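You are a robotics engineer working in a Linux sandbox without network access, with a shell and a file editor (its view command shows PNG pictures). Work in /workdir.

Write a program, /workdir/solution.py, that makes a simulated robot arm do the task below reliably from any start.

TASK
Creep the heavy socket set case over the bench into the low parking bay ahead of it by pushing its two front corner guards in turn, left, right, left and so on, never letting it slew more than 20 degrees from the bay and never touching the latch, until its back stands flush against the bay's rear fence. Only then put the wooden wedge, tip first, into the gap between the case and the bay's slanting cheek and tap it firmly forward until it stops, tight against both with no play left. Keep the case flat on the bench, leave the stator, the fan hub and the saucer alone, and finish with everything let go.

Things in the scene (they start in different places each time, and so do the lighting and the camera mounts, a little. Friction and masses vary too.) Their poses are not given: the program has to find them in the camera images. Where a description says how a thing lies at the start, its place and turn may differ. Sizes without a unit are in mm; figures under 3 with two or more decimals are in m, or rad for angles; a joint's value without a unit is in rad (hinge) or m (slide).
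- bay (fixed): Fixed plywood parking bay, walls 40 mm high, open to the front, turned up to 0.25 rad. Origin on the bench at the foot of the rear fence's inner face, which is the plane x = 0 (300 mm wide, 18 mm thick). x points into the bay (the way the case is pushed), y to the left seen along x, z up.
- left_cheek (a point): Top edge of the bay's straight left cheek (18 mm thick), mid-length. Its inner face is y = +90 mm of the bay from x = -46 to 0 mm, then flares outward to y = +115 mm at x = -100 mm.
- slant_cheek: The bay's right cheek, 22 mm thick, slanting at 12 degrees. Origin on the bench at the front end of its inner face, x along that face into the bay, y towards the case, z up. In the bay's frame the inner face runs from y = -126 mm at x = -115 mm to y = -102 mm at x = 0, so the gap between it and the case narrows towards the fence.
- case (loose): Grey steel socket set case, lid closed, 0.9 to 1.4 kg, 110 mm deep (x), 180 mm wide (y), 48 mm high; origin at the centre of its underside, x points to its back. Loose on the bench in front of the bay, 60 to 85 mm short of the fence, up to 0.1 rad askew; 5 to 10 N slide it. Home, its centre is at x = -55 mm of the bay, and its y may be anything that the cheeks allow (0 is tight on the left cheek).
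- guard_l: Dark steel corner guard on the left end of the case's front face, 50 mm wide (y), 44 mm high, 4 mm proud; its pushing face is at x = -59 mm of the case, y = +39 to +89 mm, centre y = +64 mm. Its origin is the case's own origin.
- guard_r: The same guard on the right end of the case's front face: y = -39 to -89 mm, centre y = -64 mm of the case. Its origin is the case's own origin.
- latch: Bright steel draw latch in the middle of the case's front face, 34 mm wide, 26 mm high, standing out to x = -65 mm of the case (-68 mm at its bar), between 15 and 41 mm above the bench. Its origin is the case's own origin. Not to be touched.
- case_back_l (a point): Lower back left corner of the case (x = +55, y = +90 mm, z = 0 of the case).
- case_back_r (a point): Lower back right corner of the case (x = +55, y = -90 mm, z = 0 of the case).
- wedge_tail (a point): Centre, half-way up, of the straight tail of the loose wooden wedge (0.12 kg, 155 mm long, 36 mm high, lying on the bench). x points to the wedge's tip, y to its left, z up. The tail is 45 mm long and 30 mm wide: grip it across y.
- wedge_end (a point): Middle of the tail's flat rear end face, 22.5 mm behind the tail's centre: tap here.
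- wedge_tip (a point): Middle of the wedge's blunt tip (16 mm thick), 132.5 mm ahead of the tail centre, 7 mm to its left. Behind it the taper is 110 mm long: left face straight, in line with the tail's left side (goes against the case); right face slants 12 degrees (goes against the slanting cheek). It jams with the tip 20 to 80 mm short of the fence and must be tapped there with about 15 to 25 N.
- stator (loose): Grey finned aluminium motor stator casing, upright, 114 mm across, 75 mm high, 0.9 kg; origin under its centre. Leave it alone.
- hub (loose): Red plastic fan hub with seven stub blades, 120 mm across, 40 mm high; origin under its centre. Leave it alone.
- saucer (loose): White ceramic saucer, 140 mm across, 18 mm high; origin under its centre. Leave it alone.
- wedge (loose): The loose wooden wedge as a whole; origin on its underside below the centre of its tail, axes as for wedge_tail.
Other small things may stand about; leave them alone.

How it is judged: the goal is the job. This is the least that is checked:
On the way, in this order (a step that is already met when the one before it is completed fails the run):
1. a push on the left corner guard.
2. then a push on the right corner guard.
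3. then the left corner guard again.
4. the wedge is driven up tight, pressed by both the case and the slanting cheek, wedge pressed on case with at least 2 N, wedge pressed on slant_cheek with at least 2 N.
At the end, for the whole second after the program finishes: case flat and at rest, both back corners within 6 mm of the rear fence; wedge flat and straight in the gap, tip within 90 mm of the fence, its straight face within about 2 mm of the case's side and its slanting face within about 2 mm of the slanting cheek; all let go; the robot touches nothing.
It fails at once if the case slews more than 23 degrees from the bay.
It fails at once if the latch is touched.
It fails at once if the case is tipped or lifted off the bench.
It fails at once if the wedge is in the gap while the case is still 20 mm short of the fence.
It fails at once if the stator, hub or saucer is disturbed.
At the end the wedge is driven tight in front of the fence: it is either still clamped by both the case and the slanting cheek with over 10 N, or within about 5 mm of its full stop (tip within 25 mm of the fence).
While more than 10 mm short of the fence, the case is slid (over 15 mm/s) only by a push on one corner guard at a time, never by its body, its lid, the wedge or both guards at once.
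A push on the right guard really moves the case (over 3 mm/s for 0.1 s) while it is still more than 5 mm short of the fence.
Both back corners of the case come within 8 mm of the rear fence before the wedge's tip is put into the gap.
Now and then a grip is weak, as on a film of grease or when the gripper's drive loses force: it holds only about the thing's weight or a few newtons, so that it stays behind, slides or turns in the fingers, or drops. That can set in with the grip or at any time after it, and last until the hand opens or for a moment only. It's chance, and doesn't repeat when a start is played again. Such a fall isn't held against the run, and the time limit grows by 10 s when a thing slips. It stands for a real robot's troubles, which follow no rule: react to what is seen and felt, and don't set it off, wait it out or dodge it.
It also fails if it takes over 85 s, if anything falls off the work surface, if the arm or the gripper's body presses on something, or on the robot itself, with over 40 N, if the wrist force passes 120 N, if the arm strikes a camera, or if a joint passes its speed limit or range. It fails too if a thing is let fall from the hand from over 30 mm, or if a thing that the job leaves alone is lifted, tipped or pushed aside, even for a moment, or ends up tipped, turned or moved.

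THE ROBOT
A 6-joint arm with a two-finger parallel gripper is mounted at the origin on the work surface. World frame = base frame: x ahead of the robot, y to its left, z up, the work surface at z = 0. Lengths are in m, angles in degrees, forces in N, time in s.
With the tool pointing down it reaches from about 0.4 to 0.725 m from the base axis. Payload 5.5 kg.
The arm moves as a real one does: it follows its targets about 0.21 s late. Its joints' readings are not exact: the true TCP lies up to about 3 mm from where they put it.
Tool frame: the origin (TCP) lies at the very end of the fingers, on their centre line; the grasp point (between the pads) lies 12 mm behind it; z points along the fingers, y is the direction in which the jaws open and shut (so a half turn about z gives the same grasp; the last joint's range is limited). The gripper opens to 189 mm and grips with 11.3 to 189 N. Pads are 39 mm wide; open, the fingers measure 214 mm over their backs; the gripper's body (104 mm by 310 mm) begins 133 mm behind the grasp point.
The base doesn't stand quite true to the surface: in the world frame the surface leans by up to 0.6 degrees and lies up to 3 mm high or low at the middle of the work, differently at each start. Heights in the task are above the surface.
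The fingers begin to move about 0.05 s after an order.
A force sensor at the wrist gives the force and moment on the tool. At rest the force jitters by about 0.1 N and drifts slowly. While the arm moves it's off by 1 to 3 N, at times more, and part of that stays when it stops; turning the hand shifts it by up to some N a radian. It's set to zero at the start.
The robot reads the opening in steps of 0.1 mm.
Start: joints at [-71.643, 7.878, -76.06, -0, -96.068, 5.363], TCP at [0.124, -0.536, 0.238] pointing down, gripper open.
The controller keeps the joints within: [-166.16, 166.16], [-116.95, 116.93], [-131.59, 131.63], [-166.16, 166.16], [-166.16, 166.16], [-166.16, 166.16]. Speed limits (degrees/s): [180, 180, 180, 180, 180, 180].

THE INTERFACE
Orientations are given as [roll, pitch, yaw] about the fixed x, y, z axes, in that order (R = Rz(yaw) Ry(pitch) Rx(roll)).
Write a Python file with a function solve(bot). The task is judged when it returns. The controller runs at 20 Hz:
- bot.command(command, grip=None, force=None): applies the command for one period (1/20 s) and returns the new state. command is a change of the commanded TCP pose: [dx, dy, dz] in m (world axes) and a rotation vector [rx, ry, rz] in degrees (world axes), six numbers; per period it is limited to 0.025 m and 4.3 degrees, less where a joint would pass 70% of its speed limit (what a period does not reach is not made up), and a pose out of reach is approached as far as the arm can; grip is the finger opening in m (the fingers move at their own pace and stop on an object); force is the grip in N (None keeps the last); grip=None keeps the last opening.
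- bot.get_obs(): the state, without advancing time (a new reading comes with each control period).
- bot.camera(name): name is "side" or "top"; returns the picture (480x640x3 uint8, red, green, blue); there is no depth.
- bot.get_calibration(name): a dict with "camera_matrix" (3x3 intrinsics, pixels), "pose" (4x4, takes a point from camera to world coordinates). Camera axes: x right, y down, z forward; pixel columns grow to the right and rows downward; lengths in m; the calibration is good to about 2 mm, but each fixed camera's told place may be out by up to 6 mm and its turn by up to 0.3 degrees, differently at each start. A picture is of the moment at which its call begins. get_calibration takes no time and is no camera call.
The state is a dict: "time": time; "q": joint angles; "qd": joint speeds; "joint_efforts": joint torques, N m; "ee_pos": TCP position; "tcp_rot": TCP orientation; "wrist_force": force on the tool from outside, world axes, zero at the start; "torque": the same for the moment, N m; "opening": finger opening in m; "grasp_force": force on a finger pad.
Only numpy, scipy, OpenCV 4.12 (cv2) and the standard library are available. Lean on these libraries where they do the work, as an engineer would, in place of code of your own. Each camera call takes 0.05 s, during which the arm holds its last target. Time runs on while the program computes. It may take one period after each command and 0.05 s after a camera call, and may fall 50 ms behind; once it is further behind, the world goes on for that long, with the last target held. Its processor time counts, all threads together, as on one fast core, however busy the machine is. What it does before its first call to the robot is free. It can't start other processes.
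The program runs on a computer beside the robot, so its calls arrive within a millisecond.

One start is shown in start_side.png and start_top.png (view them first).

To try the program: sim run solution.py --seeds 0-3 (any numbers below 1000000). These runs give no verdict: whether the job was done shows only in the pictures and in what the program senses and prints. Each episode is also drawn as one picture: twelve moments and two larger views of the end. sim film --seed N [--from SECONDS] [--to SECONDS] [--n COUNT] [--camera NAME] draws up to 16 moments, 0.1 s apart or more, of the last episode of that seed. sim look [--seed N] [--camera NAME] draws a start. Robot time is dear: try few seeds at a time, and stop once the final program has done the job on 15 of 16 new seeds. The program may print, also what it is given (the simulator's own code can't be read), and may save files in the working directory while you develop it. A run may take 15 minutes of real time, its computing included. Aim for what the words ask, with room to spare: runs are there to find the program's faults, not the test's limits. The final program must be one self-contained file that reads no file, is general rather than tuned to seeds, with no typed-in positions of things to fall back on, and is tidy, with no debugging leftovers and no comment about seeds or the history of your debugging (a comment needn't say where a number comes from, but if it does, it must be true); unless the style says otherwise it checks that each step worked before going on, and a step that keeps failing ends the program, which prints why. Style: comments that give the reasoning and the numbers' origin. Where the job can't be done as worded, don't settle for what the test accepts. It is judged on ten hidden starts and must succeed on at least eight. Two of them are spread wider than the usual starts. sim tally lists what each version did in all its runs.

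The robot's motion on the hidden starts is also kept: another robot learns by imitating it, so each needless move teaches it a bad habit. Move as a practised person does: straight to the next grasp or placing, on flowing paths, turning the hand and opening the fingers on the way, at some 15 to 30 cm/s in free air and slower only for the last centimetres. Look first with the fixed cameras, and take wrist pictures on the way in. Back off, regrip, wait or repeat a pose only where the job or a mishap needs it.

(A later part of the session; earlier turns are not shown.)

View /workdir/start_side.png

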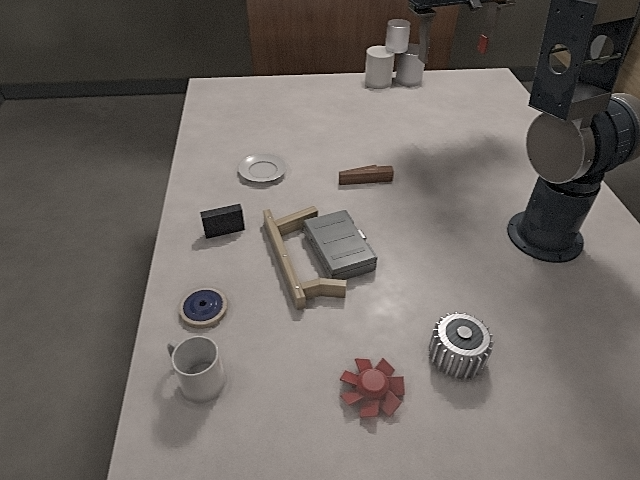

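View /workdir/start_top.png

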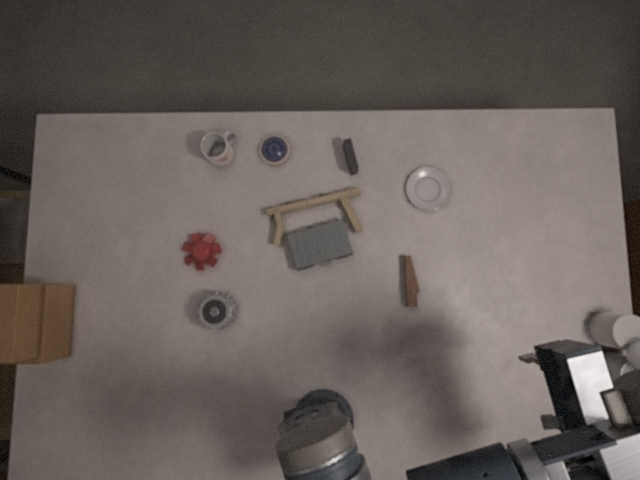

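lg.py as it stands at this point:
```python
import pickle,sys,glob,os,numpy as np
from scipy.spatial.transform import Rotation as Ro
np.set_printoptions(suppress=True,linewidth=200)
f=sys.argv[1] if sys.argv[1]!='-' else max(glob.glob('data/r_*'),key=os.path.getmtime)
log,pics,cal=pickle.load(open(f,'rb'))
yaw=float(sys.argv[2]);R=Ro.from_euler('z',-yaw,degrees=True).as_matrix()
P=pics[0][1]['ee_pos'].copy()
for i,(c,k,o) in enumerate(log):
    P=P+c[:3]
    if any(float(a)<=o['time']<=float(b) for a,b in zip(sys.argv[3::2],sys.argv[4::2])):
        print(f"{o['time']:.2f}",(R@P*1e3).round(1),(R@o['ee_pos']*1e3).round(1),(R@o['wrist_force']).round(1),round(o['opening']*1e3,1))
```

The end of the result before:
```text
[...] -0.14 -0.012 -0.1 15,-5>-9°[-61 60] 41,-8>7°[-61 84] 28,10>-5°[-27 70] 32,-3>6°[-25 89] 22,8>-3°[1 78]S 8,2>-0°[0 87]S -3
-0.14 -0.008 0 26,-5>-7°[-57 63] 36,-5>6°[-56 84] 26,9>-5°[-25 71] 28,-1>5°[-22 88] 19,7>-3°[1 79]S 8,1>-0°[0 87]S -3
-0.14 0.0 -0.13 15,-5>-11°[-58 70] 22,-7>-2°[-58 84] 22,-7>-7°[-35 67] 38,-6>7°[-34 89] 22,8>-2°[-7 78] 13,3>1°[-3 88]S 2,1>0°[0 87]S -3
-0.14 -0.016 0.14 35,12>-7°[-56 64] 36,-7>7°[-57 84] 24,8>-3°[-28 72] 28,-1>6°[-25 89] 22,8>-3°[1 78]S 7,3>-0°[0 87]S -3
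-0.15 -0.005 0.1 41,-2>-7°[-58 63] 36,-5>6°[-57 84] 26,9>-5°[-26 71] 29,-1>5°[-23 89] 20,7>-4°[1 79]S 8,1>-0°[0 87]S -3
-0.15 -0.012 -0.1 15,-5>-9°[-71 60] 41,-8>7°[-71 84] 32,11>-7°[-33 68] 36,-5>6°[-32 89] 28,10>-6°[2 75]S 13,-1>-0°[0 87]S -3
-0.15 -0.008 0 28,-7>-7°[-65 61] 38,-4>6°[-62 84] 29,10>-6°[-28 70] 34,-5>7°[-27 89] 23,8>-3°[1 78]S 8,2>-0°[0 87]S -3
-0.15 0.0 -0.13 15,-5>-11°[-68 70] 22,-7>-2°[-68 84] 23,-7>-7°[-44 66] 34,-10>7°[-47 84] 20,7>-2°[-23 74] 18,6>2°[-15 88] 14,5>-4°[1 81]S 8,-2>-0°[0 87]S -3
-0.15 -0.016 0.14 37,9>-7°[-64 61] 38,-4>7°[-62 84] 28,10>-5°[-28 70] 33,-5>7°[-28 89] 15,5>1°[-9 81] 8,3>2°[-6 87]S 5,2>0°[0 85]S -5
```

```bash
cd /workdir; sim run dev.py --seeds 5-8
```

```text
seed 5: ran (31.07 s, 0.12 s of it while the program computed)
  peaks (forces smoothed over 0.04 s; joint_speed as a share of its limit): {'wrist_N': 36.52, 'joint_speed': 0.31}
  printed:
    0.2 __init__ [655.1, 161.8, -6.1] [-138.3, -10.4, -4.9] [-166.0, -415.4, 23.3] lean 0.0
         plan [15.0, -5.2] -8.2 False
    4.9 push 1 moved [-128.4, -17.2, -9.7] [59.  89.3] hand [-80.6, 58.0, 9.7] off [-0.4, 0.0] [-2.1  0.3 -2.3] sh 0.74
         plan [40.0, -12.0] 6.7 False
    7.3 push -1 moved [-104.3, -12.2, 5.2] [57.7 41.4] hand [-80.2, -63.3, -5.2] off [-0.9, 0.1] [-1.8 -1.  -1.7] sh 0.82
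         plan [26.0, 9.1] -5.8 False
    9.5 push 1 moved [-90.2, -16.7, -4.7] [28.  42.8] hand [-79.6, 65.3, 4.7] off [-1.0, 0.1] [-1.9 -0.4 -1.9] sh 0.83
         plan [32.0, 0.0] 5.5 False
    11.7 push -1 moved [-68.7, -6.0, 4.9] [21.6  6.2] hand [-80.2, -63.2, -4.9] off [-1.5, 0.2] [-1.8 -1.4 -1.8] sh 0.86
         plan [18.9, 6.6] -3.2 True
    13.8 push 1 seated [-56.5, -10.4, -0.2] [1.2 1.7] hand [-78.5, 68.2, 0.2] off [-1.5, 0.2] [-21.   -0.5  12.6] sh 0.85
         plan [1.7, 0.6] 0.2 True
    15.6 push -1 seated [-55.0, -8.5, -0.3] [-0.5  0.5] hand [-79.2, -65.9, 0.4] off [-1.5, 0.2] [-19.8   7.3  10.2] sh 0.83
    18.6 grip_wedge 0.007578636291828684 off [-2.5, -0.2] z 13.1 sh 0.91
    21.9 insert_wedge bench 14.6 off [-2.5, -1.0] [-77.7, -108.5, -0.0] [0.7 0.3 0.3] [3.1, 0.4, -0.1, -1.6, -0.9] sh 0.94
    22.0 release_wedge [-77.7, -108.5, -0.0] sh 0.94
    Done: the case is parked and the wedge's tip is 19 mm from the fence.
    29.7 withdraw [-19.4, -98.8, 0.2] [-54.8, 0.9, -0.2]
    /workdir/data/r_16417669510.pkl
seed 6: ran (28.06 s, 0.21 s of it while the program computed)
  peaks (forces smoothed over 0.04 s; joint_speed as a share of its limit): {'wrist_N': 35.16, 'joint_speed': 0.41}
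  printed:
    0.3 __init__ [652.2, 41.4, -3.5] [-114.6, -9.5, -1.9] [-228.9, -282.5, 28.3] lean 0.0
         plan [16.0, 0.0] -7.0 False
    4.6 push 1 moved [-107.8, -14.2, -6.0] [43.7 62.5] hand [-79.8, 62.5, 6.0] off [3.4, -0.2] [-2.6  0.4 -1.7] sh 0.74
         plan [29.0, -10.1] 6.3 False
    6.7 push -1 moved [-88.6, -11.4, 3.7] [39.5 27.8] hand [-80.5, -65.3, -3.7] off [2.2, -0.1] [-2.4 -0.4 -1.4] sh 0.89
         plan [17.0, 6.0] -3.5 False
    8.7 push 1 moved [-77.9, -12.2, -2.3] [19.3 26.6] hand [-79.7, 64.0, 2.4] off [1.5, -0.1] [-2.5  0.8 -1. ] sh 0.88
         plan [25.5, -3.8] 7.0 True
    10.8 push -1 seated [-61.7, -10.4, 4.7] [14.2 -0.4] hand [-82.3, -60.7, -4.6] off [1.5, -0.1] [-24.7   7.9  17.9] sh 0.86
         plan [11.7, 4.1] -0.3 True
    12.7 push 1 seated [-54.7, -8.9, 0.1] [-0.2 -0.4] hand [-81.5, 61.1, -0.1] off [1.5, -0.1] [-20.   -5.6  16.3] sh 0.98
    15.7 grip_wedge 0.007091299584099048 off [-2.4, 2.6] z 13.0 sh 0.97
    18.4 insert_wedge bench 13.3 off [-2.5, 2.1] [-80.4, -109.0, -0.0] [ 0.4 -1.2  0.4] [2.3, 0.3, 0.1, -0.3, -0.0] sh 1.00
    18.6 release_wedge [-80.4, -109.0, -0.0] sh 1.00
    Done: the case is parked and the wedge's tip is 19 mm from the fence.
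    26.7 withdraw [-19.5, -100.5, -0.0] [-55.1, 0.2, -0.5]
    /workdir/data/r_16417792777.pkl
seed 7: ran (31.77 s, 0.22 s of it while the program computed)
  peaks (forces smoothed over 0.04 s; joint_speed as a share of its limit): {'wrist_N': 38.56, 'joint_speed': 0.23}
  printed:
    0.3 __init__ [597.9, 205.8, -7.8] [-131.9, -7.4, 4.0] [-78.3, -532.2, 1.4] lean 2.6
         plan [33.0, 1.6] -7.1 False
    5.4 push 1 moved [-111.7, -15.3, -8.5] [43.9 70.6] hand [-81.4, 58.2, 8.5] off [-0.5, 0.1] [-1.8  0.7 -1.3] sh 0.99
         plan [36.0, -12.6] 6.8 False
    7.8 push -1 moved [-90.9, -11.9, 6.2] [46.  26.4] hand [-81.7, -62.4, -6.2] off [-1.3, 0.2] [-1.7 -0.  -1.2] sh 0.98
         plan [20.0, 7.0] -2.2 False
    9.9 push 1 moved [-79.5, -13.8, -1.2] [22.6 26.4] hand [-79.9, 64.2, 1.2] off [-1.4, 0.2] [-1.7  0.5 -0.2] sh 0.99
         plan [17.0, 6.0] 2.5 False
    11.9 push -1 moved [-66.4, -6.1, 2.6] [15.4  7.4] hand [-80.6, -61.4, -2.6] off [-2.0, 0.3] [-2.1 -0.6 -1.3] sh 0.99
         plan [14.1, 5.0] -3.5 True
    14.0 push 1 seated [-56.3, -8.3, -2.1] [-1.9  4.6] hand [-81.2, 65.0, 2.0] off [-2.0, 0.3] [-17.1  -0.7  10.6] sh 0.97
         plan [3.6, 1.2] -0.0 True
    15.8 push -1 seated [-54.5, -6.3, 0.2] [-0.2 -0.7] hand [-80.3, -62.8, -0.1] off [-2.0, 0.3] [-18.6   6.3   6.8] sh 1.00
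    19.3 grip_wedge 0.00749292458394104 off [-2.0, 1.9] z 13.1 sh 1.00
    23.4 insert_wedge bench 16.0 off [-2.1, 1.1] [-67.4, -105.6, -0.1] [0.2 0.1 0.5] [-2.2, 1.2, -0.1, -2.9, -0.5] sh 0.97
    23.5 release_wedge [-67.4, -105.6, -0.1] sh 0.97
    Done: the case is parked and the wedge's tip is 20 mm from the fence.
    30.4 withdraw [-20.2, -99.4, 0.1] [-54.8, 0.2, 0.2]
    /workdir/data/r_16417702776.pkl
seed 8: ran (29.37 s, 0.17 s of it while the program computed)
  peaks (forces smoothed over 0.04 s; joint_speed as a share of its limit): {'wrist_N': 25.3, 'joint_speed': 0.2}
  printed:
    0.3 __init__ [683.6, 102.5, 8.3] [-116.2, -11.0, -1.5] [-416.1, -404.5, -28.6] lean 0.0
         plan [17.0, 0.0] -7.0 False
    4.5 push 1 moved [-104.7, -15.5, -5.9] [40.8 59.3] hand [-79.8, 62.4, 5.9] off [-0.3, -0.0] [ 0.3  0.6 -1.2] sh 0.85
         plan [31.0, -9.3] 6.8 False
    6.7 push -1 moved [-87.3, -13.5, 4.5] [39.6 25.4] hand [-79.1, -62.7, -4.5] off [0.0, 0.0] [ 0.4  0.1 -0.7] sh 0.74
         plan [15.0, 5.2] -1.8 False
    8.7 push 1 moved [-79.0, -13.7, 0.4] [24.7 23.4] hand [-78.0, 64.9, -0.4] off [0.7, 0.1] [ 0.3  0.3 -1.1] sh 0.79
         plan [15.0, 5.2] 3.7 False
    10.8 push -1 moved [-66.9, -7.6, 1.7] [14.7  9.2] hand [-78.5, -63.7, -1.7] off [1.1, 0.2] [ 0.  -0.7 -0.2] sh 0.86
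         plan [13.8, 4.8] -4.2 True
    12.8 push 1 seated [-58.2, -7.9, -1.4] [1.  5.4] hand [-79.4, 64.3, 1.4] off [1.1, 0.2] [-19.9  -3.4  16.6] sh 0.81
         plan [4.8, 1.7] -0.0 True
    14.7 push -1 seated [-53.1, -6.4, 0.1] [-1.7 -2.1] hand [-81.9, -62.4, -0.1] off [1.1, 0.2] [-18.4   0.8  15.8] sh 0.88
    18.0 grip_wedge 0.008779116845833592 off [2.0, 6.2] z 13.0 sh 0.86
    21.5 insert_wedge bench 12.1 off [2.0, 6.4] [-62.9, -105.6, -0.0] [ 0.4 -2.1 -0.1] [-0.5, -0.3, 0.0, 0.8, 0.5] sh 0.91
    21.7 release_wedge [-62.9, -105.6, -0.0] sh 0.91
    Done: the case is parked and the wedge's tip is 20 mm from the fence.
    28.0 withdraw [-19.5, -99.4, -0.0] [-53.9, 1.2, -0.7]
    /workdir/data/r_16417679040.pkl
seed 5 drawn, picture: /workdir/pics/film_24_5.png
seed 6 drawn, picture: /workdir/pics/film_24_6.png
seed 7 drawn, picture: /workdir/pics/film_24_7.png
seed 8 drawn, picture: /workdir/pics/film_24_8.png
4 run
```

```bash
cd /workdir; python3 lg.py data/r_16417792777.pkl -3.5 18.2 26.7 | awk 'NR%2==1'; for f in 16417669510:-6.1:23:29 16417702776:-7.8:25:30; do IFS=: read a b c d <<<$f; python3 lg.py data/r_$a.pkl $b $c $d | awk 'NR%6==1'; done
```

View /workdir/pics/film_24_7.png

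```text
18.21 [426.3 -32.4  15.3] [413.2 -33.8  17. ] [-0.5 -0.3 -1. ] 30.0
18.31 [426.3 -32.4  15.3] [419.9 -33.1  16.3] [ 0.1 -0.2 -1. ] 30.0
18.41 [426.3 -32.4  15.3] [423.5 -32.7  15.9] [-0.5 -0.6 -0.9] 30.0
18.51 [426.3 -32.4  15.3] [425.1 -32.5  15.8] [-0.7 -0.1  0.4] 36.5
18.61 [425.3 -32.4  15.3] [425.9 -32.4  15.8] [-0.7 -0.1  0.4] 48.2
18.71 [417.4 -32.5  15.2] [426.  -32.4  15.8] [-0.7 -0.2  0.5] 49.8
18.81 [403.6 -32.6  15.1] [426.4 -32.2  17.6] [ 2.6 -0.1  1.9] 50.0
18.91 [389.8 -32.6  15.1] [419.6 -32.2  17.8] [ 0.4 -0.2  0.4] 50.0
19.01 [381.9 -32.7  15. ] [407.7 -32.3  17.5] [-2.3  0.1  0.8] 50.0
19.11 [380.9 -32.7  15. ] [397.  -32.3  17.4] [-1.7 -1.   1. ] 50.0
19.21 [380.9 -32.7  15. ] [389.1 -32.5  16.8] [-2.7 -0.2 -0.1] 50.0
19.31 [380.9 -32.7  15. ] [384.9 -32.5  16.2] [-1.5  0.1 -0. ] 50.0
19.41 [380.9 -32.7  15. ] [382.8 -32.6  15.8] [-1.1  0.   0.5] 31.5
19.51 [381.9 -32.6  15. ] [381.9 -32.6  15.6] [-1.2 -0.1  0.2] 6.2
19.61 [385.9 -32.3  15. ] [381.7 -32.6  15.5] [-0.8 -0.3 -0. ] 0.8
19.71 [389.8 -32.   15. ] [380.9 -32.6  14.5] [-0.5 -0.   1.2] 0.5
19.81 [393.7 -31.7  15. ] [381.1 -32.5  13. ] [-1.5 -0.3 -0.5] 0.5
19.91 [397.7 -31.4  15. ] [385.2 -32.2  13.7] [-1.   0.2 -0.2] 0.5
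20.01 [401.6 -31.1  15. ] [390.9 -31.8  14.4] [-0.6 -0.2  0.7] 0.5
20.11 [404.6 -30.8  15. ] [395.8 -31.5  14.8] [-1.2 -0.  -0. ] 0.5
20.21 [405.8 -30.7  15. ] [400.1 -31.1  15.1] [-0.7 -0.2  0.5] 0.5
20.31 [407.  -30.6  15. ] [403.  -30.9  15.2] [-1.  -0.3 -0.1] 0.5
20.41 [408.2 -30.5  15. ] [405.  -30.7  15.3] [-0.9 -0.2 -0.2] 0.5
20.51 [409.4 -30.3  15. ] [406.6 -30.6  15.3] [-1.3  0.  -0. ] 0.5
20.61 [410.6 -30.2  15. ] [408.  -30.5  15.4] [-1.6 -0.2  0.1] 0.5
20.71 [411.8 -30.1  15. ] [409.1 -30.3  15.3] [-4.1 -0.1  2.6] 0.5
20.81 [413. -30.  15.] [410.1 -30.2  15.3] [-3.7 -0.1  2.1] 0.5
20.91 [414.2 -29.8  15. ] [411.4 -30.1  15.3] [-3.7 -0.   1. ] 0.5
21.01 [415.4 -29.7  15. ] [412.7 -29.9  15.3] [-4.3  0.7  1.1] 0.5
21.11 [416.6 -29.6  15. ] [413.8 -29.8  15.3] [-4.3  1.3  1.1] 0.5
21.21 [417.8 -29.5  15. ] [415.1 -29.6  15.3] [-4.4  1.8  0. ] 0.5
21.31 [419.  -29.3  15. ] [416.4 -29.5  15.3] [-3.8  1.9 -0.1] 0.5
21.41 [420.2 -29.2  15. ] [417.6 -29.4  15.3] [-4.2  1.8 -0.3] 0.5
21.51 [421.4 -29.1  15. ] [418.9 -29.3  15.3] [-4.   2.3 -0.4] 0.5
21.61 [422.6 -28.9  15. ] [419.9 -29.1  15.3] [-4.8  2.3 -0.4] 0.5
21.71 [423.8 -28.7  15. ] [421.1 -29.   15.3] [-5.   2.9 -0.3] 0.5
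21.81 [425.  -28.5  15. ] [422.4 -28.8  15.3] [-5.1  2.8 -0.3] 0.5
21.91 [426.2 -28.3  15. ] [423.6 -28.7  15.3] [-5.2  3.2 -0.2] 0.5
22.01 [427.4 -28.1  15. ] [424.8 -28.5  15.3] [-5.3  3.2 -0.4] 0.5
22.11 [428.6 -27.9  15. ] [425.9 -28.3  15.3] [-5.7  3.3 -0.7] 0.5
22.21 [429.8 -27.6  15. ] [427.1 -28.   15.3] [-5.4  3.6 -0.3] 0.5
22.31 [431.  -27.4  15. ] [428.3 -27.8  15.3] [-5.9  3.7 -0.4] 0.5
22.41 [432.2 -27.1  15. ] [429.5 -27.5  15.3] [-5.5  3.6 -0.5] 0.5
22.51 [433.4 -26.9  15. ] [430.7 -27.3  15.3] [-5.8  3.5 -0.4] 0.5
22.61 [434.6 -26.6  15. ] [431.8 -27.   15.3] [-5.7  3.8 -0.4] 0.5
22.71 [435.8 -26.3  15. ] [433.  -26.8  15.3] [-5.9  4.3 -0.5] 0.5
22.81 [437. -26.  15.] [434.2 -26.5  15.3] [-5.8  4.2 -0.6] 0.5
22.91 [438.2 -25.7  15. ] [435.4 -26.2  15.3] [-6.   4.4 -0.5] 0.5
23.01 [439.4 -25.4  15. ] [436.6 -25.9  15.3] [-6.2  4.7 -0.5] 0.5
23.11 [440.6 -25.   15. ] [437.7 -25.6  15.2] [-6.3  4.4 -0.2] 0.5
23.21 [441.8 -24.7  15. ] [438.9 -25.2  15.2] [-6.3  4.5 -0.1] 0.5
23.31 [443.  -24.4  15. ] [440.1 -24.9  15.2] [-6.6  4.8 -0.6] 0.5
23.41 [444.2 -24.   15. ] [441.3 -24.5  15.2] [-6.3  4.7 -0.3] 0.5
23.51 [445.4 -23.7  15. ] [442.6 -24.2  15.3] [-5.6  3.5 -0.3] 0.5
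23.61 [446.6 -23.4  15. ] [444.  -23.9  15.3] [-5.2  2.9 -0.1] 0.5
23.71 [447.8 -23.2  15. ] [445.2 -23.6  15.3] [-5.3  2.9 -0.5] 0.5
23.81 [449. -23.  15.] [446.4 -23.4  15.3] [-5.6  3.6 -0.4] 0.5
23.91 [450.2 -22.7  15. ] [447.5 -23.1  15.3] [-5.6  3.9 -0.5] 0.5
24.01 [451.4 -22.5  15. ] [448.7 -22.9  15.3] [-5.3  4.3 -0.6] 0.5
24.11 [452.6 -22.2  15. ] [449.9 -22.6  15.3] [-5.4  4.  -0.5] 0.5
24.21 [453.8 -21.9  15. ] [450.9 -22.3  15.2] [-7.7  4.2 -0.4] 0.5
24.31 [455.  -21.5  15. ] [451.9 -22.   15.1] [-8.7  5.3 -0.5] 0.5
24.41 [456.2 -21.1  15. ] [452.5 -21.8  15. ] [-28.8   2.5  21.8] 0.5
24.51 [449.6 -21.8  14.6] [452.5 -21.8  15. ] [-28.5  -0.8  21.9] 0.5
24.61 [444.4 -21.8  12.4] [452.7 -21.7  15.3] [-23.7  -0.2  -4.9] 0.5
24.71 [443.5 -21.8  12. ] [452.5 -21.6  16. ] [-5.1 -2.1 -2.6] 0.5
24.81 [444.4 -21.8  12.3] [451.8 -21.5  15.8] [-0.6 -0.   0.9] 0.5
24.91 [448.  -21.8  13.5] [449.1 -21.5  14.7] [-1.2  0.  -0.1] 0.5
25.01 [451.6 -21.8  14.7] [448.7 -21.5  14.5] [-1.1  0.1  0.2] 0.5
25.11 [453.1 -21.7  15. ] [448.  -21.6  13.3] [-1.9  0.2 -0.8] 0.5
25.21 [454.3 -21.6  15. ] [449.4 -21.5  13.1] [-0.5  0.2  0.4] 0.5
25.31 [455.5 -21.5  15. ] [451.6 -21.3  14. ] [-0.5 -0.2  0.6] 0.5
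25.41 [456.7 -21.3  15. ] [452.5 -21.3  14.3] [-7.1 -0.4  0. ] 0.5
25.51 [457.9 -21.2  15. ] [452.6 -21.3  14.2] [-12.6  -0.8   1.5] 0.5
25.61 [450.6 -21.3  15. ] [452.6 -21.3  13.9] [-17.2  -0.9   2.5] 0.5
25.71 [446.5 -21.3  13.7] [452.7 -21.3  14.1] [-18.8  -1.5  -7.2] 0.5
25.81 [438.9 -21.3  12. ] [452.3 -21.3  15.9] [0.7 0.6 0.9] 0.5
25.91 [436.7 -21.3  18. ] [448.1 -21.4  15.7] [-0.3 -0.3 -0.1] 0.5
26.01 [434.8 -21.3  32.9] [444.  -21.3  16.6] [-0.3 -0.1 -1.9] 0.5
26.11 [432.3 -21.3  52.4] [439.9 -21.3  23.3] [-0.1 -0.4 -1. ] 0.5
26.21 [429.9 -21.3  71.6] [431.6 -21.6  33.1] [-2.1  0.4 -2.5] 0.5
26.31 [428.2 -21.3  84.6] [428.4 -21.6  48.8] [-1.3 -0.  -0.3] 0.5
26.41 [427.6 -21.3  88.9] [426.6 -21.6  64.7] [-1.1  1.6  1.1] 0.5
26.51 [427.6 -21.3  88.9] [426.1 -21.9  76.6] [-1.3  0.1  2. ] 0.5
26.61 [427.6 -21.3  88.9] [426.5 -21.8  83.3] [-1.  -0.1  1.5] 0.5
23.02 [372.5 114.2  15. ] [370.  114.2  15.5] [-0.4 -0.4 -0.3] 2.1
23.32 [384.2 115.1  15. ] [371.5 113.7  13.3] [-0.7 -0.4 -0.6] 0.5
23.62 [393.7 115.9  15. ] [386.4 115.3  14.9] [-0.7 -0.7 -0.5] 0.5
23.93 [397.3 116.2  15. ] [393.7 115.9  15.2] [-5.   1.6  1.8] 0.5
24.23 [400.9 116.6  15. ] [397.5 116.3  15.2] [-5.6  1.8  1.5] 0.5
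24.52 [404.5 117.1  15. ] [401.  116.7  15.2] [-5.7  2.3  1.6] 0.5
24.82 [408.1 117.7  15. ] [404.6 117.2  15.2] [-5.7  2.6  1.7] 0.5
25.12 [411.7 118.3  15. ] [408.2 117.8  15.2] [-5.9  2.7  2.2] 0.5
25.43 [415.3 119.   15. ] [411.7 118.5  15.2] [-6.5  3.5  1.7] 0.5
25.73 [418.9 119.9  15. ] [415.3 119.3  15.2] [-6.6  4.2  2.2] 0.5
26.02 [422.5 120.8  15. ] [418.8 120.2  15.2] [-7.2  4.1  1.8] 0.5
26.32 [426.1 121.9  15.1] [422.4 121.2  15.2] [-7.5  4.9  1.9] 0.5
26.62 [429.7 123.2  15.1] [426.  122.4  15.2] [-7.7  5.5  1.7] 0.5
26.93 [433.3 124.5  15.1] [429.6 123.7  15.2] [-7.8  6.2  2.1] 0.5
27.23 [436.9 125.5  15.1] [433.5 124.9  15.2] [-3.6  1.5 -0.2] 0.5
27.52 [440.5 126.2  15.1] [436.9 125.7  15.1] [-26.    2.8  18.2] 0.5
27.82 [427.9 125.7  12.1] [436.9 125.8  16. ] [-2.8 -0.8 -2.7] 0.5
28.12 [436.9 125.7  15. ] [433.7 125.7  14.8] [-1.3 -0.7  0.7] 0.5
28.43 [440.5 126.1  15. ] [436.7 126.8  14.2] [ 0.1 -0.6 -0.1] 0.5
28.73 [430.9 126.6  13.8] [437.1 126.6  14.3] [-18.5  10.3  -7.4] 0.5
25.02 [329.6 174.2  15. ] [319.3 172.5  14.4] [-0.5  0.   0.1] 0.5
25.32 [334.9 174.6  15. ] [331.  173.9  15.2] [-0.4  0.  -0.4] 0.5
25.62 [338.5 174.9  15. ] [335.8 174.5  15.4] [-0.9 -0.4  0. ] 0.5
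25.92 [342.1 175.3  15. ] [339.5 175.   15.4] [-1.9 -0.5  0.2] 0.5
26.22 [345.7 175.7  15. ] [343.1 175.5  15.4] [-2.3 -0.4  0.2] 0.5
26.52 [349.3 176.1  15. ] [346.6 176.   15.4] [-3.6  2.   0.5] 0.5
26.82 [352.9 176.6  15. ] [350.2 176.5  15.4] [-4.7  3.2  1.1] 0.5
27.12 [356.5 177.3  15. ] [353.8 177.1  15.4] [-4.8  3.2  1.5] 0.5
27.42 [360.1 178.   15. ] [357.4 177.9  15.4] [-4.9  3.8  1.6] 0.5
27.72 [363.7 178.8  15. ] [360.9 178.7  15.4] [-4.8  2.8  1.8] 0.5
28.02 [367.3 179.5  15. ] [364.5 179.5  15.4] [-4.9  3.3  2.4] 0.5
28.32 [364.8 180.1  15.2] [366.9 180.1  15.3] [-32.2   4.4  25.9] 0.5
28.62 [358.9 180.1  12.6] [366.6 181.5  16.3] [0.4 1.3 0.5] 0.5
28.92 [367.5 180.2  15. ] [362.9 180.7  14.3] [0.2 0.4 0.4] 0.5
29.22 [371.1 180.6  15. ] [366.9 180.9  14.2] [-9.   5.5 -1.3] 0.5
29.52 [353.2 180.8  12.2] [366.7 181.3  15.7] [1.8 0.9 1. ] 0.5
29.82 [346.6 180.8  52.8] [353.6 181.2  23.3] [ 0.9  0.9 -0.3] 0.5
```

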